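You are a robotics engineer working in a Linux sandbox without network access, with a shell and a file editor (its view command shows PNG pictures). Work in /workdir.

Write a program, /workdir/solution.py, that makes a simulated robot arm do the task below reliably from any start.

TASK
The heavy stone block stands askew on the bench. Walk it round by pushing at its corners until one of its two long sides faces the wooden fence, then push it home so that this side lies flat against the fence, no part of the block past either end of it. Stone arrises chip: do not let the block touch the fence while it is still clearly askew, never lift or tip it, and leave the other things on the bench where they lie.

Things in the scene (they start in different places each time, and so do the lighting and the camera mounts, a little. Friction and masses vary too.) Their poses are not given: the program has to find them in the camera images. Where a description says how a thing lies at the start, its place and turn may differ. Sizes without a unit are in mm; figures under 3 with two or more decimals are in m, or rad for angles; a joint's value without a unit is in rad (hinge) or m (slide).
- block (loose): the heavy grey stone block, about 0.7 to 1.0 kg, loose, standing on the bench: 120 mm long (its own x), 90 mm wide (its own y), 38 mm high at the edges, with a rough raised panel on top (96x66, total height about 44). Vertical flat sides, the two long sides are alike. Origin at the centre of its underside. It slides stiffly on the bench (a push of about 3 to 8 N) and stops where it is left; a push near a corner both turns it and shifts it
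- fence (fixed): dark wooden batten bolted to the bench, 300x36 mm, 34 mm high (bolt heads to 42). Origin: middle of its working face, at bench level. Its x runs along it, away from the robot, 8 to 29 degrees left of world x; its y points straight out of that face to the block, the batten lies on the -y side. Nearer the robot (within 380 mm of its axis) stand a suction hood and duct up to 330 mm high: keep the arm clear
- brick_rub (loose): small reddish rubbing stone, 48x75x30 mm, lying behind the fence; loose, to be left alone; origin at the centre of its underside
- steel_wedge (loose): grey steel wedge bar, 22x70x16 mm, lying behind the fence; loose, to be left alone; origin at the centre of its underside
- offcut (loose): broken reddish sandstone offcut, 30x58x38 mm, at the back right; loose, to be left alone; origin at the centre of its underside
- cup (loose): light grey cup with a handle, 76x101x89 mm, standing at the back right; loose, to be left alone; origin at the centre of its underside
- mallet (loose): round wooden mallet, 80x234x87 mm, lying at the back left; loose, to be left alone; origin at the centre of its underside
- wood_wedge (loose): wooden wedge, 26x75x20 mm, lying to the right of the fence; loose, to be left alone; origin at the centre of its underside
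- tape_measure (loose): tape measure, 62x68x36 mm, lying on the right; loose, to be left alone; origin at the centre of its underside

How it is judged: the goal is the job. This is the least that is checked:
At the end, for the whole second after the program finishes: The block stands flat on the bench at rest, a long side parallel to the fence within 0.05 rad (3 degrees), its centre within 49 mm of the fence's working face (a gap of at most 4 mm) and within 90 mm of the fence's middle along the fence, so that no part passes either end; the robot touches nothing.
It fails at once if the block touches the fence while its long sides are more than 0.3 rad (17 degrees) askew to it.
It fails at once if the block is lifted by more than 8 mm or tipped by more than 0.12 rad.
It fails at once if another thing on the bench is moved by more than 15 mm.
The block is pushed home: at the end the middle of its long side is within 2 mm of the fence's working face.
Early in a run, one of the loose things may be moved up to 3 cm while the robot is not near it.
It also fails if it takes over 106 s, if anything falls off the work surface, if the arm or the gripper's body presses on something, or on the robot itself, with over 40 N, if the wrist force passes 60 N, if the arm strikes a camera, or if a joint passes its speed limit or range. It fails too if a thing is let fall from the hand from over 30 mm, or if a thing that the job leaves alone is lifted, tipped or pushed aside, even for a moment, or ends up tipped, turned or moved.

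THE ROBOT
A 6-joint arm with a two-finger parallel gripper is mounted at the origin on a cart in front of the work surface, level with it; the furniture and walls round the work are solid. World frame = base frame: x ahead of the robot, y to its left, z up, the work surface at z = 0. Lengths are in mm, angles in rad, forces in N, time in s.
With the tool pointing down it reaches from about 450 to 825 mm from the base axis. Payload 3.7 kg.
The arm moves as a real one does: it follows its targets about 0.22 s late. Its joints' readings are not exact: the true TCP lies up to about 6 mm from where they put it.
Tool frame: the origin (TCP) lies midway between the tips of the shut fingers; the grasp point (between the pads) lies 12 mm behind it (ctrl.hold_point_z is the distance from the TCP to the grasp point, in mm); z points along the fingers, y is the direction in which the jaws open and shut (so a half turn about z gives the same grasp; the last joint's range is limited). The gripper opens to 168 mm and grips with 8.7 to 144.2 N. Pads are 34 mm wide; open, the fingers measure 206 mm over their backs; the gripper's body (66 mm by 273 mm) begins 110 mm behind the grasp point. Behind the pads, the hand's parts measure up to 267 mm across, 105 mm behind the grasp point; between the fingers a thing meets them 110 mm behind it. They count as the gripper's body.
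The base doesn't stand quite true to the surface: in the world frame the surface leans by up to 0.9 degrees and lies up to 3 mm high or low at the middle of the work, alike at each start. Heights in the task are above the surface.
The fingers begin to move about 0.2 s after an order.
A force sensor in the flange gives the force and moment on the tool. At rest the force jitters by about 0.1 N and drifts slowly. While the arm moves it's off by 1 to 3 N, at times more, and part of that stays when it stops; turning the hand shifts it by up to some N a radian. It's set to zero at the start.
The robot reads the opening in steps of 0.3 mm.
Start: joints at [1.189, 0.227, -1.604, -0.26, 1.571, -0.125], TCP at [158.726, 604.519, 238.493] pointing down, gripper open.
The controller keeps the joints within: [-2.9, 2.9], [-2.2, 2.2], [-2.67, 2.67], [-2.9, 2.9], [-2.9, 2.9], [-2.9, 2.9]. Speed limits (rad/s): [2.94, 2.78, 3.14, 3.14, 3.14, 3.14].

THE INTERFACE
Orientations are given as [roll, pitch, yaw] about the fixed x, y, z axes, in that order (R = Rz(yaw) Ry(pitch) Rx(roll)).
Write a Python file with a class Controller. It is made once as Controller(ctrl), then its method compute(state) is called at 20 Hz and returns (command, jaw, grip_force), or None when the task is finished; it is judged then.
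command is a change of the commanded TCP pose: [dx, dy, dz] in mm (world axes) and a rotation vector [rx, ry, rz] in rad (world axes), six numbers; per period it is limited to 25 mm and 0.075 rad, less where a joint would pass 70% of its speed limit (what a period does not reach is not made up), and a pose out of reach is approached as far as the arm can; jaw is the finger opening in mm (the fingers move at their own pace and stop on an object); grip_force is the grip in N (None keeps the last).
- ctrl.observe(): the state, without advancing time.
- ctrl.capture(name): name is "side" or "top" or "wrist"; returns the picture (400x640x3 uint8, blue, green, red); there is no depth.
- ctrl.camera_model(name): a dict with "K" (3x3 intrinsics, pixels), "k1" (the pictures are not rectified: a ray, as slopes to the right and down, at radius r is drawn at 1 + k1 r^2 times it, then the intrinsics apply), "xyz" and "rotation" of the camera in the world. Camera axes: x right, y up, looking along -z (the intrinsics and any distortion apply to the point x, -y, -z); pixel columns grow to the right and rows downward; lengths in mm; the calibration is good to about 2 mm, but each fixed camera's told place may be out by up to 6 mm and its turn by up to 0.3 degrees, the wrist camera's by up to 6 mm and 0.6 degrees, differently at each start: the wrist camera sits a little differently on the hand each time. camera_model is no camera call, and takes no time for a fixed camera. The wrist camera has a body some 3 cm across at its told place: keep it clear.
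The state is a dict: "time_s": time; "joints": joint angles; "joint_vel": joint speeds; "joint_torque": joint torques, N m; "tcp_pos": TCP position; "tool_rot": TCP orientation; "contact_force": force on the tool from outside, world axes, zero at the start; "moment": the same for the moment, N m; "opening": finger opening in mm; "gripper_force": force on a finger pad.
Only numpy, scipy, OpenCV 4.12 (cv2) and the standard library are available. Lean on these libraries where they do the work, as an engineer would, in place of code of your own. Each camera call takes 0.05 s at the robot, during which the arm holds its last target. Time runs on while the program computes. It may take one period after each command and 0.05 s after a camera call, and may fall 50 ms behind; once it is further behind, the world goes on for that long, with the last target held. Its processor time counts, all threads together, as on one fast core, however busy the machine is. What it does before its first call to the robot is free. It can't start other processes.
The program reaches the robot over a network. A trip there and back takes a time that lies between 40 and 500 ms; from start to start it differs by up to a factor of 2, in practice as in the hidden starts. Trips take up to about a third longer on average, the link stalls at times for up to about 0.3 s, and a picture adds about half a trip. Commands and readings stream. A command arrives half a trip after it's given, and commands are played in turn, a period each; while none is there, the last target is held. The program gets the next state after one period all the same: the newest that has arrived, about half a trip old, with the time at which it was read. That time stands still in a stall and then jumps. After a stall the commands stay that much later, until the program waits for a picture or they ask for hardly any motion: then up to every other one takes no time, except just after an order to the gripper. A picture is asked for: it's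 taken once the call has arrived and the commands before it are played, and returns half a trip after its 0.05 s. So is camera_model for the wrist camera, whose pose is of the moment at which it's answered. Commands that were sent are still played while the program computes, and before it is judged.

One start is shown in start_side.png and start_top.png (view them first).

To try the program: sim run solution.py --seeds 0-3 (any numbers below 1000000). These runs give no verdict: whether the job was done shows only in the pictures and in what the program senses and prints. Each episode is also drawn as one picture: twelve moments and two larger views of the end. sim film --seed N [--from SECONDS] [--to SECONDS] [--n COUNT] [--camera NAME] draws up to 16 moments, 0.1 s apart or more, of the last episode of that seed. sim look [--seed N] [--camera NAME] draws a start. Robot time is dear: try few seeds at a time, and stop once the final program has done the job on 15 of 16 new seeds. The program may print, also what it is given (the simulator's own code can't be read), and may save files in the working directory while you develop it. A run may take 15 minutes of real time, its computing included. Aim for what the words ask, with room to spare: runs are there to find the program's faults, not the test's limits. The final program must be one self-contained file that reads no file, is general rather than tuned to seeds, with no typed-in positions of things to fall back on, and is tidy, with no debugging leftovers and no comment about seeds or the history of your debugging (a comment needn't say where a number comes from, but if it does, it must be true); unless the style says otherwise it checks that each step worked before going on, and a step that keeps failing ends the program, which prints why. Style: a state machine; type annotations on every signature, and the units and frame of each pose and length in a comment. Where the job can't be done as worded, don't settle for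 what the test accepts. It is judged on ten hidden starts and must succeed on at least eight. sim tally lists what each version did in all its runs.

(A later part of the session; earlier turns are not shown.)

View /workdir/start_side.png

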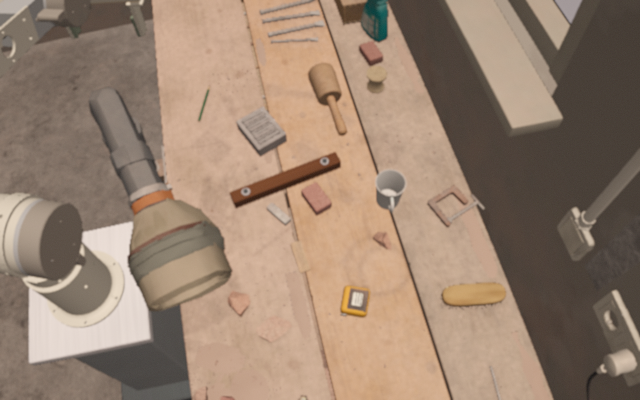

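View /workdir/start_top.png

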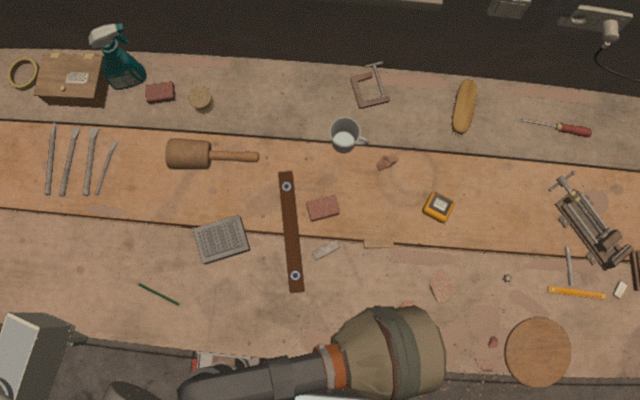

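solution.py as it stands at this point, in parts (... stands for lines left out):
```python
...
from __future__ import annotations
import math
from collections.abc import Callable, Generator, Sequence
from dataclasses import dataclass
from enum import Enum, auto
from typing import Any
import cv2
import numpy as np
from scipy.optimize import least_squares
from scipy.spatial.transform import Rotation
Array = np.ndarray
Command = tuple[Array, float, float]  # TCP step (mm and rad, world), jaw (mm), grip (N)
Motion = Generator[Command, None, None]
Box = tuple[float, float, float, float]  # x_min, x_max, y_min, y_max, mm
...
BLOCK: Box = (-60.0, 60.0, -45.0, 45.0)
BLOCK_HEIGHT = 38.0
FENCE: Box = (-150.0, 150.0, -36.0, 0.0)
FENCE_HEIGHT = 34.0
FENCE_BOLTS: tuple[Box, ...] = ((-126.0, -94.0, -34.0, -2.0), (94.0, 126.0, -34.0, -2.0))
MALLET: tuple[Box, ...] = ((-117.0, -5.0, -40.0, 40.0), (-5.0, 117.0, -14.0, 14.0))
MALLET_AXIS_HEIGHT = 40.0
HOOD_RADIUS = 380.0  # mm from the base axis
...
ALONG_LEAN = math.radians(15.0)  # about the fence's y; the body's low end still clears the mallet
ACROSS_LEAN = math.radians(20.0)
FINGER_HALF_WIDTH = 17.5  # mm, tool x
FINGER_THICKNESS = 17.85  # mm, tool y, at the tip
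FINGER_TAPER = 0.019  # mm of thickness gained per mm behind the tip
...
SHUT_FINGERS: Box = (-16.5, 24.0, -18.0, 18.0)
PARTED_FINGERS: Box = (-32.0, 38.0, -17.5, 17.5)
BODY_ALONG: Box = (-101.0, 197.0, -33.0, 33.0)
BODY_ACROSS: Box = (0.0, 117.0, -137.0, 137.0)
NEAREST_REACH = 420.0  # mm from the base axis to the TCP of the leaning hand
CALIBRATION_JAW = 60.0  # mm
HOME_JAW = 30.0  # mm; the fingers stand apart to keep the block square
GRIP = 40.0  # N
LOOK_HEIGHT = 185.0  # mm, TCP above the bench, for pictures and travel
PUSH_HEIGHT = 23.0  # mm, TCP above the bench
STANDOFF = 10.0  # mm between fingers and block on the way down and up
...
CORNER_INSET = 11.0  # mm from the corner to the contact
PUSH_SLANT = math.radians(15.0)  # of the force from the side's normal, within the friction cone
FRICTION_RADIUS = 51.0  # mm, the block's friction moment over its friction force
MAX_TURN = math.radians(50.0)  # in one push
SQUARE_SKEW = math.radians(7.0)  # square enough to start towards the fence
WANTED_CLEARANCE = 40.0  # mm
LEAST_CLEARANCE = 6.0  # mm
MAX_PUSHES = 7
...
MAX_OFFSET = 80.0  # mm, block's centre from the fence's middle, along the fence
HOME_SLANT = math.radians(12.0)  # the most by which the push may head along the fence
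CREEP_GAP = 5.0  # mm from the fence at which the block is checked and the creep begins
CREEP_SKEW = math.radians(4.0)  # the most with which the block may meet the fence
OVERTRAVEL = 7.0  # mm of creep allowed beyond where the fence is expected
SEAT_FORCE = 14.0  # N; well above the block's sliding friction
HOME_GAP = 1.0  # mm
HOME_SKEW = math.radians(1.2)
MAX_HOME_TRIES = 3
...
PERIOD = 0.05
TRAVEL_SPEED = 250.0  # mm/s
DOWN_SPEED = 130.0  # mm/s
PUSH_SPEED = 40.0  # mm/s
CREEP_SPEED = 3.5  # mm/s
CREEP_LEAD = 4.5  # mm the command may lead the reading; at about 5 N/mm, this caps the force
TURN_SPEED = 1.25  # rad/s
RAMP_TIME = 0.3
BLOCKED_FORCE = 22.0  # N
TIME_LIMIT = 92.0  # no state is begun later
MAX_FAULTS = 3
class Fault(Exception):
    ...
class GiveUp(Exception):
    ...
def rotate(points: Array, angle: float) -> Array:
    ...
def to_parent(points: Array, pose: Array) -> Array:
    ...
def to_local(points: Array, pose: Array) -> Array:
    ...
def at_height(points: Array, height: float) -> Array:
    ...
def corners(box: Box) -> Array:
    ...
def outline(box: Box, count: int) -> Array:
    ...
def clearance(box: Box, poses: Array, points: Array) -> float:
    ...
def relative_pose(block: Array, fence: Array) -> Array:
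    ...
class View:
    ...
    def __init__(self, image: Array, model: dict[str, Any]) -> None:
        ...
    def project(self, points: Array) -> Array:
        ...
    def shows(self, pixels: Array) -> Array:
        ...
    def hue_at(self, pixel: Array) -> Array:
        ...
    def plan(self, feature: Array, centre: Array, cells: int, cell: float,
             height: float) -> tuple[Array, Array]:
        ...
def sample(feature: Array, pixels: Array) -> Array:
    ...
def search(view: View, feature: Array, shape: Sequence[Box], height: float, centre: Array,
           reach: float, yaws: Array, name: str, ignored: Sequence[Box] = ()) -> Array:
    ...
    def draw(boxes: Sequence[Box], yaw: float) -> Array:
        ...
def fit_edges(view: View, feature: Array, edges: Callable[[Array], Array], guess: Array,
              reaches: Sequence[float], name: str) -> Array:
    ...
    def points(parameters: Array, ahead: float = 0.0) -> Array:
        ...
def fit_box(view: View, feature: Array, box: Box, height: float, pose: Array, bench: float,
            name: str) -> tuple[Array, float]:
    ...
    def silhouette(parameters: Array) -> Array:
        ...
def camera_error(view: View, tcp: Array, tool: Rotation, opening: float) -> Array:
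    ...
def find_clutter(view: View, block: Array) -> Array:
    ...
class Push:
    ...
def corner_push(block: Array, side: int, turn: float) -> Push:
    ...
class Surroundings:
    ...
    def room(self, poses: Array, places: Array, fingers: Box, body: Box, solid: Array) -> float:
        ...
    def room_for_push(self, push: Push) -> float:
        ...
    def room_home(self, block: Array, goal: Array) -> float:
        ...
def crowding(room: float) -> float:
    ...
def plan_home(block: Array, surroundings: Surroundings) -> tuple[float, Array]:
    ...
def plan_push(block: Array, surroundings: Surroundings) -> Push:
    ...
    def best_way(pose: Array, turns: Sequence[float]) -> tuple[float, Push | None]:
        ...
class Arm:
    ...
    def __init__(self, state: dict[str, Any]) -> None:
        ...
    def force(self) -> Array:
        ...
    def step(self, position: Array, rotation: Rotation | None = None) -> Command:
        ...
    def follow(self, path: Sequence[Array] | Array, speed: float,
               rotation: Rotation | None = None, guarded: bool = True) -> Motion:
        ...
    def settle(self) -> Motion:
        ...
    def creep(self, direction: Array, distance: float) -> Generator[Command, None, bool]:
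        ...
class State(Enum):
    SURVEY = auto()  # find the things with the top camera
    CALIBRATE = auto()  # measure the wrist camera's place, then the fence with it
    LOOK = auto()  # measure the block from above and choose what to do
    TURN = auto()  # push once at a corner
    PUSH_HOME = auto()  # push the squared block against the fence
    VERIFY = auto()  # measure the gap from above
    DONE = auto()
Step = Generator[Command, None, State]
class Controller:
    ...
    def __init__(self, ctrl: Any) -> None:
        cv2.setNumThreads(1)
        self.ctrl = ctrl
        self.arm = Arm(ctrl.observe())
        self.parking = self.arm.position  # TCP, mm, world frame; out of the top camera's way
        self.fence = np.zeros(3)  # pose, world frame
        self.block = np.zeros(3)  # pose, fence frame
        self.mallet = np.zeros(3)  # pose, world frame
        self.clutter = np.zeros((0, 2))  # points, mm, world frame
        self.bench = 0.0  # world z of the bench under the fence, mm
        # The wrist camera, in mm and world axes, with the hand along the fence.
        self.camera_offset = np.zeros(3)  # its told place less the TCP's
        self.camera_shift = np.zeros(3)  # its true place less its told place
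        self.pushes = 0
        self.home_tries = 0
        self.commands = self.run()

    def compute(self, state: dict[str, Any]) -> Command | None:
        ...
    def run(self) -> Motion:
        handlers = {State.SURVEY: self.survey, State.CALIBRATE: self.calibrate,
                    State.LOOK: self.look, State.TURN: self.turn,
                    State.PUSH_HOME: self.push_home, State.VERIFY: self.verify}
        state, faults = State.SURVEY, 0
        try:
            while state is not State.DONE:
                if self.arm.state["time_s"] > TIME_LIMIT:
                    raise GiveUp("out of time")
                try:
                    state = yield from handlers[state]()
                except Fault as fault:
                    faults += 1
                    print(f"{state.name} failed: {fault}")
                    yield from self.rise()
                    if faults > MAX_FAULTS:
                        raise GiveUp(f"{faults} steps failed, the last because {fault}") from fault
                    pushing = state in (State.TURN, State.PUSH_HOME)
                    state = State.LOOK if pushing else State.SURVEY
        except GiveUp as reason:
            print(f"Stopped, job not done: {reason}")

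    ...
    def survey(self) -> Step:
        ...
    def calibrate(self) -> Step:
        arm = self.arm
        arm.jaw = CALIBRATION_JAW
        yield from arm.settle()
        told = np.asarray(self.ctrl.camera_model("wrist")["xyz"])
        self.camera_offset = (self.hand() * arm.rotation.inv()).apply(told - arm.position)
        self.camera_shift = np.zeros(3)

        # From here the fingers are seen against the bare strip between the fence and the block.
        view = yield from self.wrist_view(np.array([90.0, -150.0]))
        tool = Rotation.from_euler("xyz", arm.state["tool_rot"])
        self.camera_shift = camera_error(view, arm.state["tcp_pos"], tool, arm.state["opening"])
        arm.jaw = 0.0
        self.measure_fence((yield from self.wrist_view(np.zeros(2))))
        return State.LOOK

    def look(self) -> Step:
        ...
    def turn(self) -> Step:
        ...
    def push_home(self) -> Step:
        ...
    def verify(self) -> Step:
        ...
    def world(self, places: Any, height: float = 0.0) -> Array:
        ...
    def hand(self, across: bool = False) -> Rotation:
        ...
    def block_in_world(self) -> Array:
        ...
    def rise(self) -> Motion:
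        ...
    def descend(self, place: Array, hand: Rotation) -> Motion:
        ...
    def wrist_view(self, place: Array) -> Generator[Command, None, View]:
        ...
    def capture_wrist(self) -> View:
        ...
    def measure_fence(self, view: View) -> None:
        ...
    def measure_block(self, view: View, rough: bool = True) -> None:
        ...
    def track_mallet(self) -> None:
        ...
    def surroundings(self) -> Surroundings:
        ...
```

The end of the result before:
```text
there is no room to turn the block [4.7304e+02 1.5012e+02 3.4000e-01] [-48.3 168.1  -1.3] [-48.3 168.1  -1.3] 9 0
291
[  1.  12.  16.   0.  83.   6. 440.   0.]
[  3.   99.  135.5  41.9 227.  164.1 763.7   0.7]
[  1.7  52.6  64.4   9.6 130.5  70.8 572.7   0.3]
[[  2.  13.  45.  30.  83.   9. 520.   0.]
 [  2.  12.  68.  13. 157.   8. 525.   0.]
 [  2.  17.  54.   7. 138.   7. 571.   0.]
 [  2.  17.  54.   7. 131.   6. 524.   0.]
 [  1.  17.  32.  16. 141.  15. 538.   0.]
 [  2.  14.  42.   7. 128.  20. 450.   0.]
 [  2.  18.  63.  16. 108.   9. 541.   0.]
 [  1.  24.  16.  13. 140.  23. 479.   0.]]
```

```bash
cd /workdir; cat solution.py dbg.txt > dbg.py; sim run dbg.py --seeds 202,2 | grep -v "Block at"; sim film --seed 202 --from 12 --to 44 --n 12
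```

```text
seed 202: ran (48.94 s, 1.43 s of it while the program computed)
  peaks (forces smoothed over 0.04 s; joint_speed as a share of its limit): {'wrist_N': 17.71, 'joint_speed': 0.46}
  printed:
       t 10.8 [-10.5 163.4] -52.68 bench 0.8 shift [-0.6 -4.8  2.4] F [477. 145.] M [689. 365.]
       plan [-23. 156.] room 85 from [23. 84.] to skew -34
       t 20.8 [-19.4 156.7] -34.12 bench 0.8 shift [-0.6 -4.8  2.4] F [477. 145.] M [686. 368.]
       plan [ -6. 179.] room 43 from [ -9. -83.] to skew 0
       t 31.5 [ -8.8 178.6] 2.74 bench 0.8 shift [-0.6 -4.8  2.4] F [477. 145.] M [686. 368.]
       t 39.3 [16.6 51. ] 0.01 bench 0.8 shift [-0.6 -4.8  2.4] F [477. 145.] M [686. 368.]
       t 46.6 [15.9 44.6] -0.05 bench 0.7 shift [-0.6 -4.8  2.4] F [477. 145.] M [686. 368.]
    Home: gap -0.4 mm, -0.1 degrees askew, 16 mm from the fence's middle
       file 2235
seed 2: ran (64.0 s, 2.87 s of it while the program computed)
  peaks (forces smoothed over 0.04 s; joint_speed as a share of its limit): {'wrist_N': 17.71, 'joint_speed': 0.45}
  printed:
    CALIBRATE failed: the hand's outline does not fit the picture
    CALIBRATE failed: the hand's outline does not fit the picture
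    CALIBRATE failed: the hand's outline does not fit the picture
       t 37.0 [  4.1 172. ] 40.53 bench 2.1 shift [ 1.3 -4.2  0.3] F [568. 203.] M [678. 411.]
       plan [-14. 197.] room 40 from [  9. -84.] to skew 0
       t 47.6 [-10.8 196.8] -2.58 bench 2.1 shift [ 1.3 -4.2  0.3] F [568. 203.] M [681. 408.]
       t 55.4 [-7.7 50.8] -0.31 bench 2.1 shift [ 1.3 -4.2  0.3] F [568. 203.] M [681. 408.]
       t 61.9 [-8.6 45.1] 0.0 bench 2.0 shift [ 1.3 -4.2  0.3] F [568. 203.] M [681. 408.]
    Home: gap 0.1 mm, 0.0 degrees askew, -9 mm from the fence's middle
       file 2234
seed 2 drawn, picture: /workdir/pics/film_49_2.png
seed 202 drawn, picture: /workdir/pics/film_49_202.png
2 run
picture: /workdir/pics/part_0_202.png
```

```bash
cd /workdir; cat > v.py <<'E'
import pickle
import solution as S
from solution import *
ls=S.least_squares; last=[]
def spy(*a,**k):
    r=ls(*a,**k); last.append(r); return r
S.least_squares=spy
out=[]
for f,i in ((2234,0),(2234,3),(2235,0)):
    p=[p for p in pickle.load(open('d/r_%d.pkl'%f,'rb'))[1] if p[0]=='wrist'][i]
    v=View(*p[1:3]); st=p[5]; R=Rotation.from_euler('xyz',st['tool_rot']); last.clear()
    try: camera_error(v,st['tcp_pos'],R,st['opening'])
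    except Fault as e: print(e)
    print([r.x.round(1) for r in last]); print(last[-1].fun.reshape(-1,4).T.round(1)[:,::2])
    h=cv2.merge([np.clip(220+6*v.hue_at([320,380]),0,255).astype(np.uint8)]*3)
    out.append(cv2.resize(np.hstack([p[1][170:300,140:440],h[170:300,140:440]]),None,fx=3,fy=3))
cv2.imwrite('a.png',np.vstack(out))
E
python3 v.py
```

View /workdir/a.png

View /workdir/pics/part_0_202.png

```text
the hand's outline does not fit the picture
[array([ 0.1, -3.1, -1.2]), array([ 1.1, -3.7,  0.7]), array([ 1.1, -4.1, -0.1]), array([ 1.1, -4.2, -0.3])]
[[ 0.1 -0.1  0.4  0.1  0.4 -0.  -0.   0.2  0.1 -0.3 -0.3  0.1]
 [ 0.4  0.4  0.4 -0.1 -0.1 -0.1  0.4  0.4  0.4  0.4 -0.1 -0.1]
 [-0.6 -1.1 -1.1 -2.1 -2.1 -2.4 -2.6 -3.1 -3.1 -3.3 -3.3 -3.3]
 [-3.2 -3.3 -3.3 -3.3 -3.3 -0.1  0.4  0.2 -0.  -0.  -0.   0.1]]
[array([ 0. , -3.1, -1.3]), array([ 1.2, -3.8,  1. ]), array([ 1.4, -4.2,  0.8]), array([ 1.3, -4.2,  0.3])]
[[-0.1  0.   0.1  0.   0.1 -0.2  0.4  0.1  0.  -0.2 -0.1 -0.1]
 [ 0.2  0.2  0.2  0.2  0.2  0.2  0.2  0.2  0.2  0.2  0.2  0.2]
 [-0.8 -0.7 -0.7 -0.8 -1.2 -1.8 -2.2 -2.2 -2.7 -2.8 -2.8 -2.8]
 [-3.1 -3.1  1.1 -3.1 -3.1 -0.7  0.1 -0.1  0.1 -0.1 -0.   0.2]]
[array([-1.5, -4.5,  0.3]), array([-1.2, -4.6,  1.3]), array([-0.7, -4.8,  2.3]), array([-0.6, -4.8,  2.4])]
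[[-0.3 -0.1  0.1  0.2  0.2 -0.1  0.1  0.4  0.1 -0.1 -0.3 -0.4]
 [ 0.4  0.4 -0.1 -0.1 -0.1  0.4 -0.1 -0.1 -0.1 -0.1  0.4  0.4]
 [-0.1 -0.1 -0.1 -0.1 -0.1 -0.1 -0.1 -0.1 -0.1 -0.2 -0.2 -0.2]
 [-1.9 -3.  -3.1 -3.1 -1.8 -0.6  0.4  0.2  0.1 -0.  -0.  -0. ]]
```

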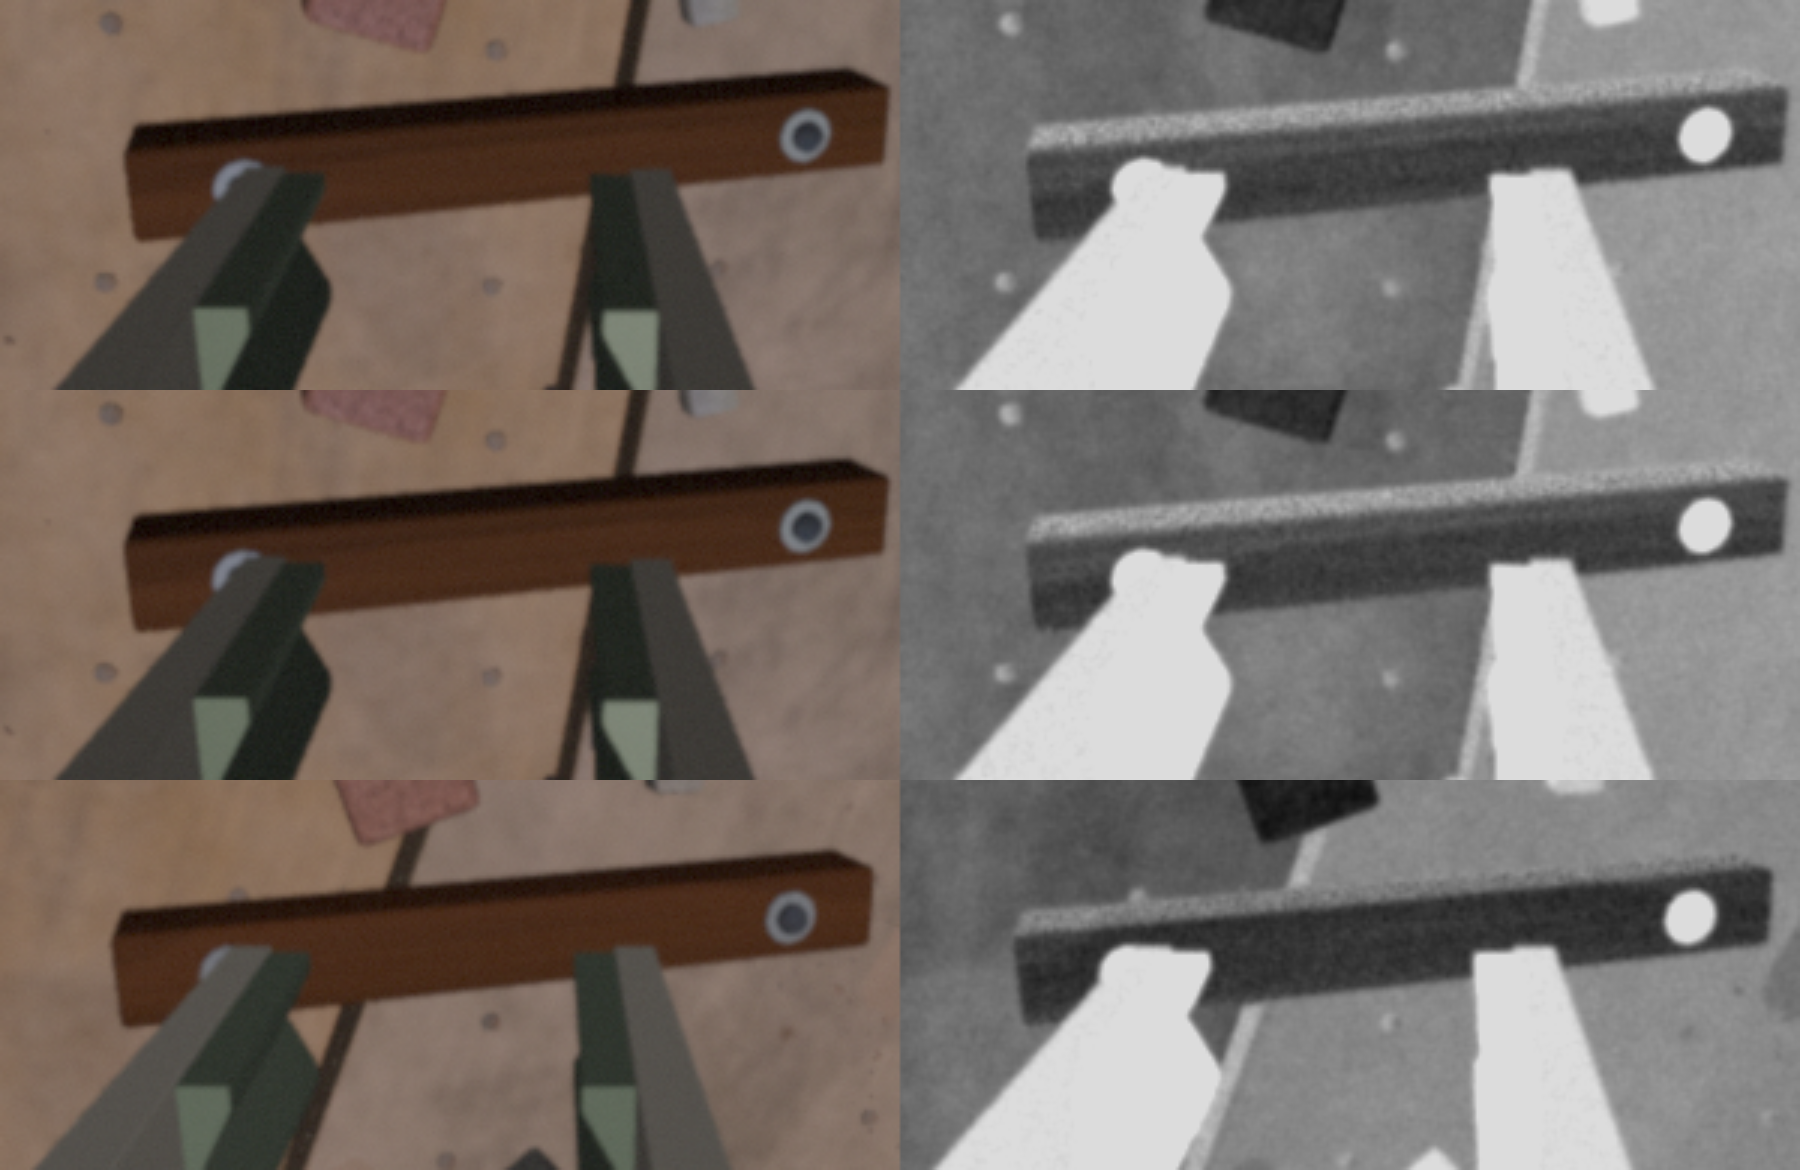

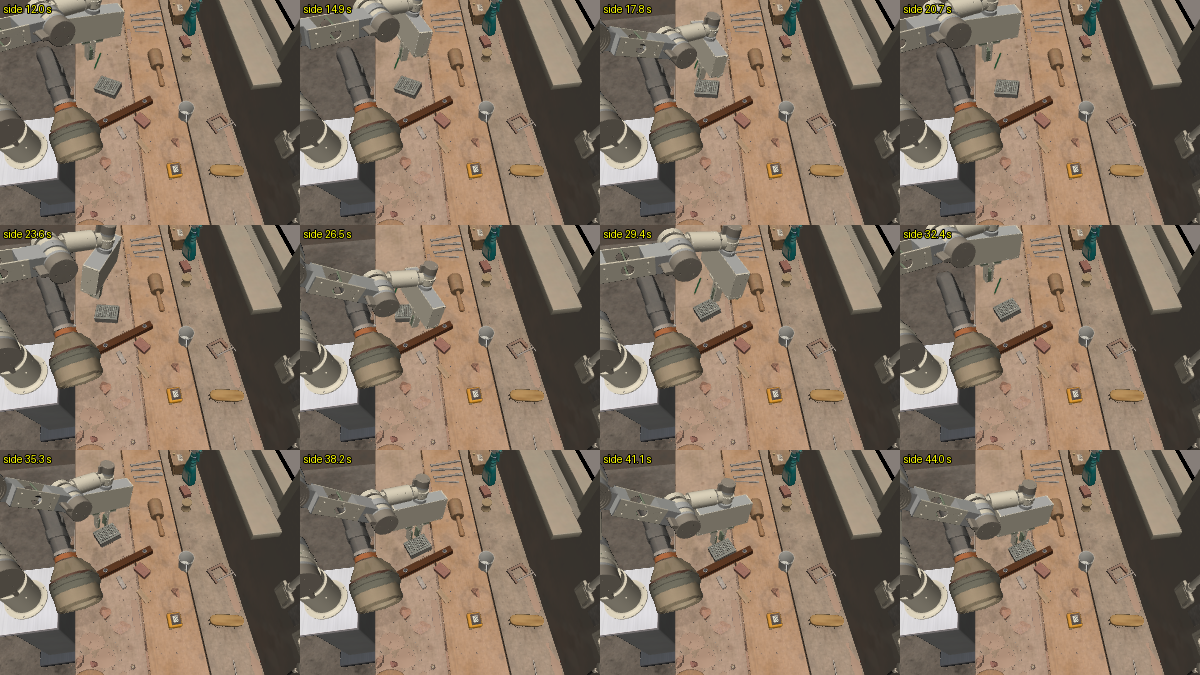

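```bash
cd /workdir; python3 - <<'E'
s=open('solution.py').read()
def R(a,b):
    global s
    assert s.count(a)==1,a
    s=s.replace(a,b)
R('''and the block.
        view = yield from self.wrist_view(np.array([90.0, -150.0]))''','''and the block;
        # a retry sees them against another part of it.
        view = yield from self.wrist_view(np.array([90.0 - 20.0 * self.faults, -108.0]))''')
R("        self.pushes = 0\n","        self.faults = 0\n        self.pushes = 0\n")
R("state, faults = State.SURVEY, 0","state = State.SURVEY")
R("                    faults += 1","                    self.faults += 1")
R('''if faults > MAX_FAULTS:
                        raise GiveUp(f"{faults} steps failed, the last because {fault}") from fault''','''if self.faults > MAX_FAULTS:
                        raise GiveUp(f"too many steps failed, the last because {fault}") from fault''')
open('solution.py','w').write(s)
E
python3 -m pyflakes solution.py; sim run solution.py --seeds 300-305 | grep -v drawn
```

```text
seed 300: ran (50.13 s, 1.59 s of it while the program computed)
  peaks (forces smoothed over 0.04 s; joint_speed as a share of its limit): {'wrist_N': 17.97, 'joint_speed': 0.4}
  printed:
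    Block at x 12, y 175 mm from the fence, -68.3 degrees askew
    Block at x 20, y 159 mm from the fence, -43.3 degrees askew
    Block at x 5, y 134 mm from the fence, 3.3 degrees askew
    Home: gap -0.3 mm, -0.0 degrees askew, 2 mm from the fence's middle
seed 301: ran (41.23 s, 1.22 s of it while the program computed)
  peaks (forces smoothed over 0.04 s; joint_speed as a share of its limit): {'wrist_N': 18.39, 'joint_speed': 0.44}
  printed:
    Block at x 18, y 172 mm from the fence, 38.8 degrees askew
    Block at x -9, y 158 mm from the fence, -1.2 degrees askew
    Home: gap -0.0 mm, -0.0 degrees askew, -8 mm from the fence's middle
seed 302: ran (46.13 s, 1.56 s of it while the program computed)
  peaks (forces smoothed over 0.04 s; joint_speed as a share of its limit): {'wrist_N': 18.13, 'joint_speed': 0.41}
  printed:
    Block at x -17, y 157 mm from the fence, -66.9 degrees askew
    Block at x 1, y 131 mm from the fence, -19.5 degrees askew
    Block at x -3, y 118 mm from the fence, 0.7 degrees askew
    Home: gap 0.0 mm, -0.0 degrees askew, -3 mm from the fence's middle
seed 303: ran (46.73 s, 1.66 s of it while the program computed)
  peaks (forces smoothed over 0.04 s; joint_speed as a share of its limit): {'wrist_N': 19.69, 'joint_speed': 0.41}
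  printed:
    Block at x 15, y 153 mm from the fence, -52.4 degrees askew
    Block at x 24, y 142 mm from the fence, -32.9 degrees askew
    Block at x 14, y 121 mm from the fence, 2.8 degrees askew
    Home: gap -0.4 mm, 0.0 degrees askew, 12 mm from the fence's middle
seed 304: ran (37.5 s, 1.23 s of it while the program computed)
  peaks (forces smoothed over 0.04 s; joint_speed as a share of its limit): {'wrist_N': 17.73, 'joint_speed': 0.4}
  printed:
    Block at x -15, y 174 mm from the fence, 35.1 degrees askew
    Block at x -5, y 152 mm from the fence, -2.3 degrees askew
    Home: gap -0.4 mm, 0.1 degrees askew, -3 mm from the fence's middle
seed 305: ran (48.83 s, 1.58 s of it while the program computed)
  peaks (forces smoothed over 0.04 s; joint_speed as a share of its limit): {'wrist_N': 18.05, 'joint_speed': 0.43}
  printed:
    Block at x -22, y 169 mm from the fence, -88.1 degrees askew
    Block at x -13, y 135 mm from the fence, -40.8 degrees askew
    Block at x 17, y 118 mm from the fence, 2.7 degrees askew
    Home: gap -0.6 mm, 0.0 degrees askew, 7 mm from the fence's middle
6 run
```

```bash
cd /workdir; sim run solution.py --seeds 306-310 | grep -v "drawn\|printed"; sim run solution.py --seeds 311-315 | grep -v "drawn\|printed"; sim tally | tail -5
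python3 - <<'E'
import cv2,glob,numpy as np
r=[]
for s in range(300,316):
    im=cv2.imread(glob.glob('pics/film_*_%d.png'%s)[0]); r.append(im[675+30:675+290,:480])
cv2.imwrite('a.png',np.vstack([np.hstack(r[i:i+4]) for i in range(0,16,4)]))
E
```

View /workdir/a.png

```text
seed 306: ran (36.53 s, 1.27 s of it while the program computed)
  peaks (forces smoothed over 0.04 s; joint_speed as a share of its limit): {'wrist_N': 17.48, 'joint_speed': 0.44}
    Block at x 23, y 176 mm from the fence, 36.6 degrees askew
    Block at x -6, y 161 mm from the fence, -2.3 degrees askew
    Home: gap -0.2 mm, 0.1 degrees askew, -4 mm from the fence's middle
seed 307: ran (45.23 s, 1.72 s of it while the program computed)
  peaks (forces smoothed over 0.04 s; joint_speed as a share of its limit): {'wrist_N': 17.81, 'joint_speed': 0.42}
    Block at x -13, y 154 mm from the fence, -52.8 degrees askew
    Block at x 7, y 135 mm from the fence, -14.9 degrees askew
    Block at x 4, y 125 mm from the fence, 0.4 degrees askew
    Home: gap -0.5 mm, -0.1 degrees askew, 4 mm from the fence's middle
seed 308: ran (48.17 s, 1.6 s of it while the program computed)
  peaks (forces smoothed over 0.04 s; joint_speed as a share of its limit): {'wrist_N': 17.48, 'joint_speed': 0.46}
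    Block at x -13, y 153 mm from the fence, -59.7 degrees askew
    Block at x 2, y 163 mm from the fence, -27.2 degrees askew
    Block at x -5, y 145 mm from the fence, 1.0 degrees askew
    Home: gap -0.2 mm, -0.0 degrees askew, -6 mm from the fence's middle
seed 309: ran (47.76 s, 1.48 s of it while the program computed)
  peaks (forces smoothed over 0.04 s; joint_speed as a share of its limit): {'wrist_N': 18.02, 'joint_speed': 0.42}
    Block at x -15, y 168 mm from the fence, 67.7 degrees askew
    Block at x -23, y 151 mm from the fence, 43.7 degrees askew
    Block at x -8, y 127 mm from the fence, -2.7 degrees askew
    Home: gap -0.3 mm, -0.1 degrees askew, -5 mm from the fence's middle
seed 310: ran (48.37 s, 1.6 s of it while the program computed)
  peaks (forces smoothed over 0.04 s; joint_speed as a share of its limit): {'wrist_N': 17.61, 'joint_speed': 0.41}
    Block at x -13, y 157 mm from the fence, -69.4 degrees askew
    Block at x 5, y 129 mm from the fence, -19.8 degrees askew
    Block at x 1, y 116 mm from the fence, 0.9 degrees askew
    Home: gap -0.5 mm, 0.2 degrees askew, 0 mm from the fence's middle
5 run
seed 311: ran (36.87 s, 1.23 s of it while the program computed)
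  peaks (forces smoothed over 0.04 s; joint_speed as a share of its limit): {'wrist_N': 17.41, 'joint_speed': 0.4}
    Block at x -20, y 174 mm from the fence, 43.6 degrees askew
    Block at x -3, y 148 mm from the fence, -3.4 degrees askew
    Home: gap -0.7 mm, -0.1 degrees askew, -0 mm from the fence's middle
seed 312: ran (49.16 s, 1.56 s of it while the program computed)
  peaks (forces smoothed over 0.04 s; joint_speed as a share of its limit): {'wrist_N': 19.27, 'joint_speed': 0.4}
    Block at x 3, y 158 mm from the fence, -78.1 degrees askew
    Block at x 13, y 129 mm from the fence, -35.9 degrees askew
    Block at x 1, y 106 mm from the fence, 2.1 degrees askew
    Home: gap -0.5 mm, -0.0 degrees askew, -1 mm from the fence's middle
seed 313: ran (51.95 s, 1.64 s of it while the program computed)
  peaks (forces smoothed over 0.04 s; joint_speed as a share of its limit): {'wrist_N': 18.16, 'joint_speed': 0.41}
    Block at x 6, y 160 mm from the fence, -69.4 degrees askew
    Block at x 19, y 135 mm from the fence, -32.2 degrees askew
    Block at x 10, y 115 mm from the fence, 0.9 degrees askew
    Home: gap -0.3 mm, 0.1 degrees askew, 9 mm from the fence's middle
seed 314: ran (48.64 s, 1.61 s of it while the program computed)
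  peaks (forces smoothed over 0.04 s; joint_speed as a share of its limit): {'wrist_N': 17.4, 'joint_speed': 0.41}
    Block at x -3, y 153 mm from the fence, -62.1 degrees askew
    Block at x 11, y 133 mm from the fence, -29.0 degrees askew
    Block at x 3, y 114 mm from the fence, 1.8 degrees askew
    Home: gap -0.4 mm, 0.0 degrees askew, 2 mm from the fence's middle
seed 315: ran (45.24 s, 1.51 s of it while the program computed)
  peaks (forces smoothed over 0.04 s; joint_speed as a share of its limit): {'wrist_N': 17.98, 'joint_speed': 0.4}
    Block at x 23, y 172 mm from the fence, -62.3 degrees askew
    Block at x 32, y 156 mm from the fence, -39.4 degrees askew
    Block at x 19, y 133 mm from the fence, 2.4 degrees askew
    Home: gap -0.2 mm, -0.0 degrees askew, 9 mm from the fence's middle
5 run
version 7, solution.py: 10 runs, on seeds 100-109; peak wrist force 19 N, highest fall 0 mm, largest shift of a thing to be left alone 0 mm
version 8, solution.py: 5 runs, on seeds 107,200-203; peak wrist force 18 N, highest fall 0 mm, largest shift of a thing to be left alone 0 mm
version 9, dbg.py: 1 runs, on seeds 202; peak wrist force 4 N, highest fall 0 mm, largest shift of a thing to be left alone 0 mm
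version 10, dbg.py: 2 runs, on seeds 2,202; peak wrist force 18 N, highest fall 0 mm, largest shift of a thing to be left alone 0 mm
version 11, solution.py as it stands: 16 runs, on seeds 300-315; peak wrist force 20 N, highest fall 0 mm, largest shift of a thing to be left alone 0 mm
```

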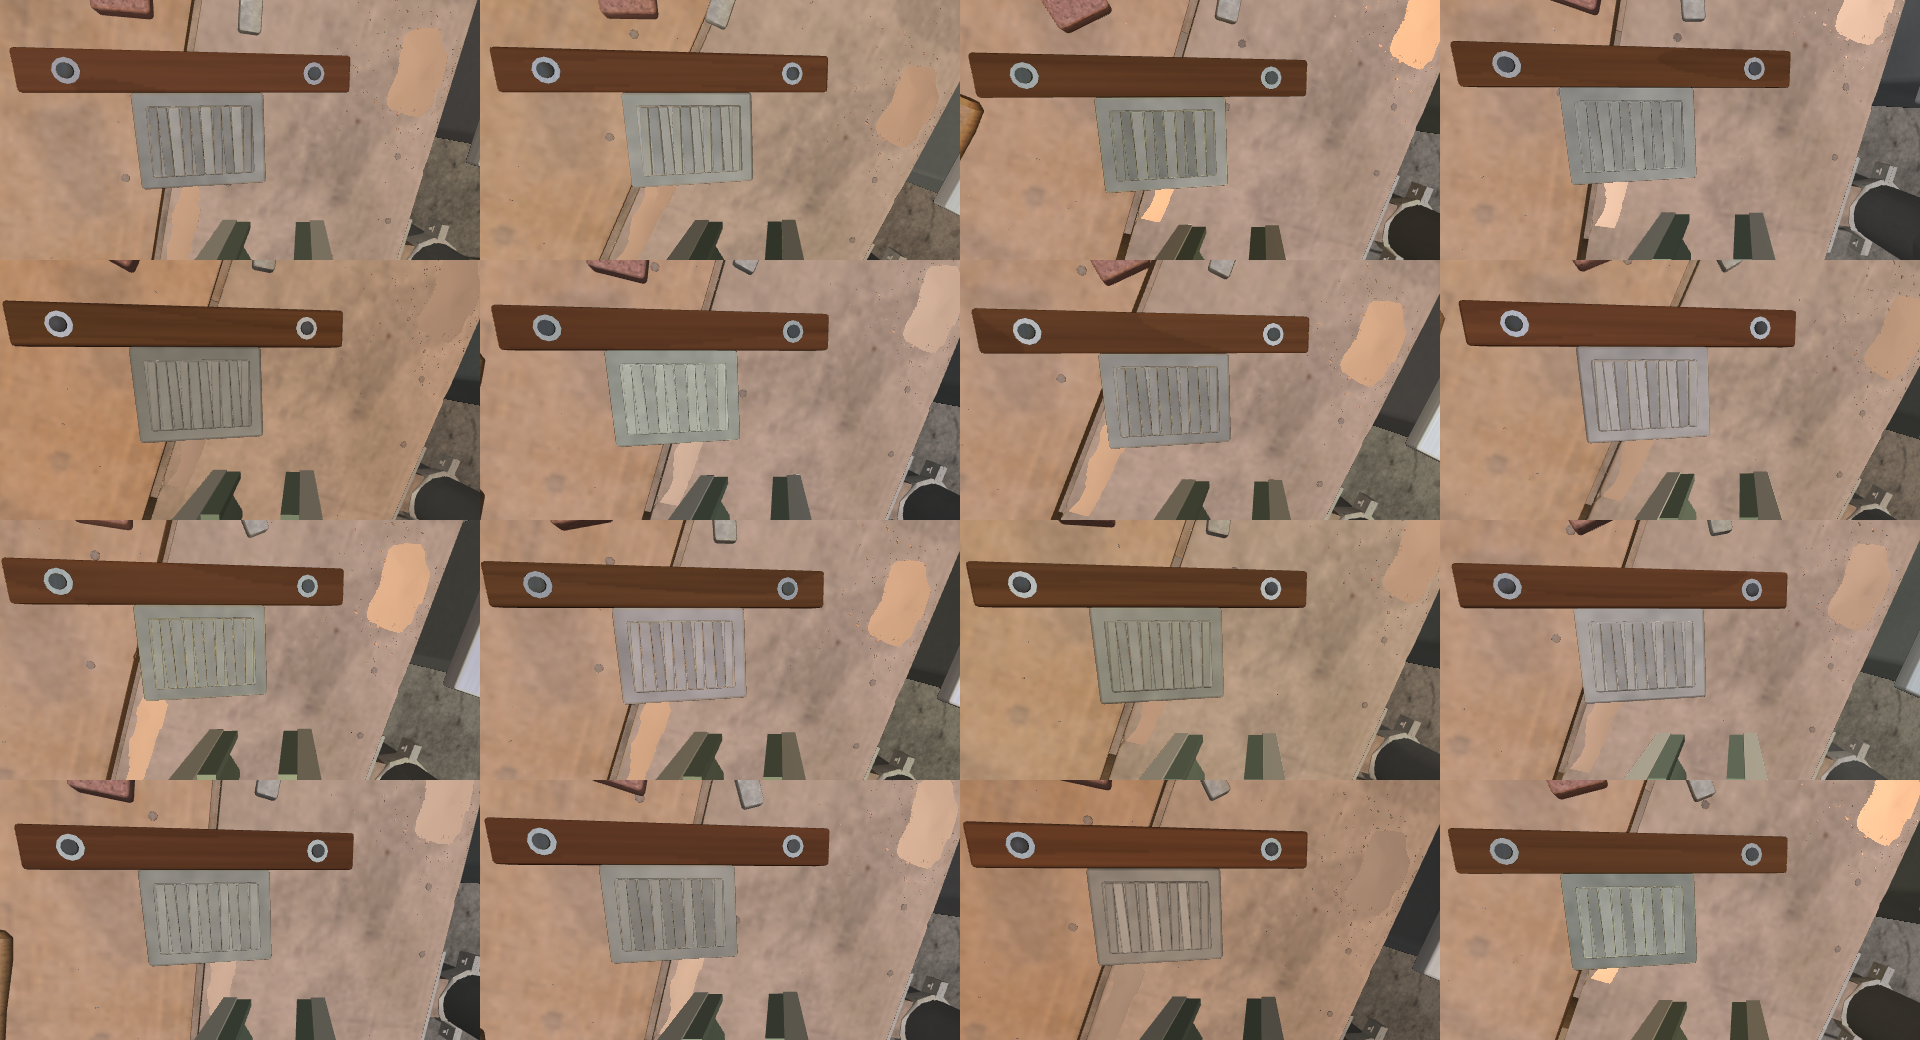

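```bash
cd /workdir; sim film --seed 312 --from 26 --to 46 --n 16 --camera wrist; python3 - <<'E'
import ast
t=ast.parse(open('solution.py').read())
print([f.name for f in ast.walk(t) if isinstance(f,ast.FunctionDef) and (f.returns is None or any(a.annotation is None and a.arg!='self' for a in f.args.args))])
E
grep -n -i "seed\|pickle\|open(" solution.py; wc -l solution.py; cp $(ls -t pics/part*312.png|head -1) a.png
```

View /workdir/a.png

```text
picture: /workdir/pics/part_1_312.png
[]
706 solution.py
```

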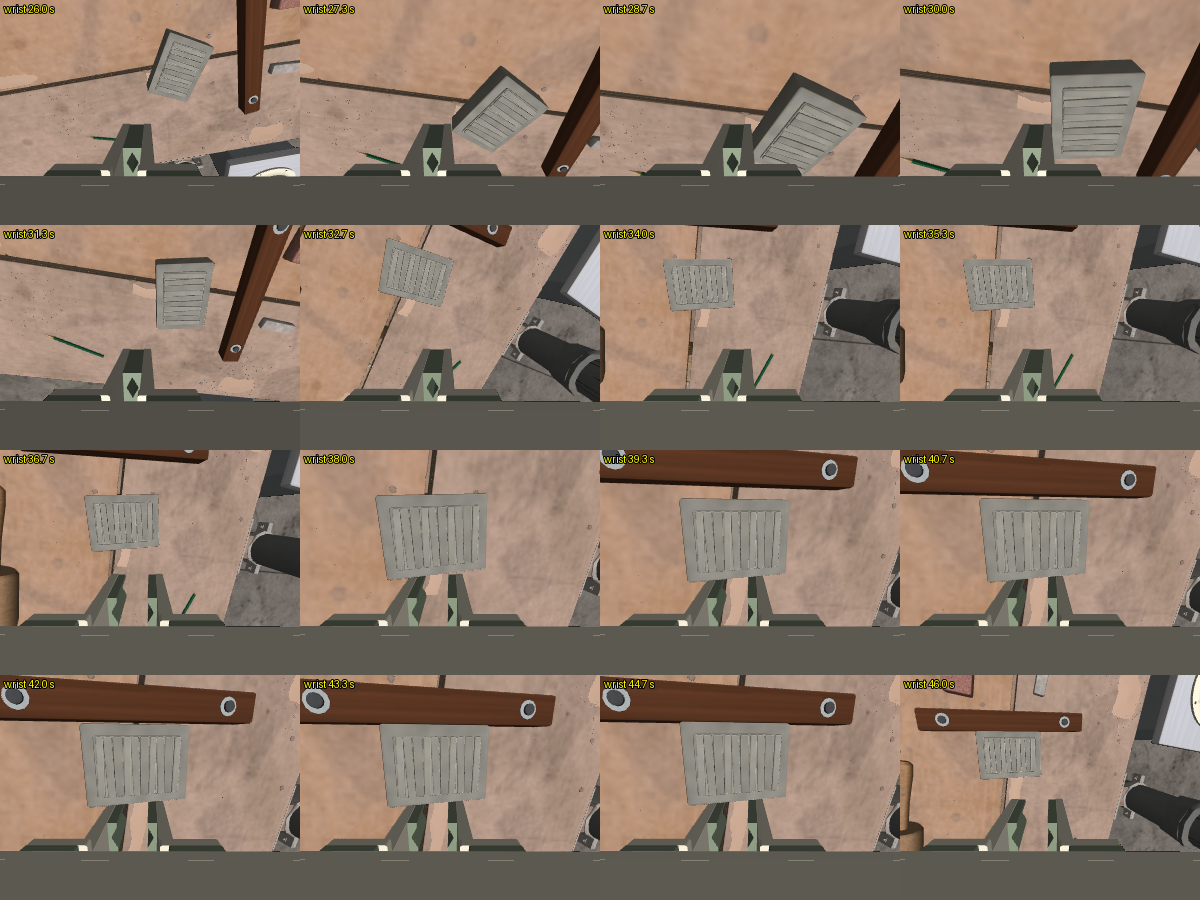

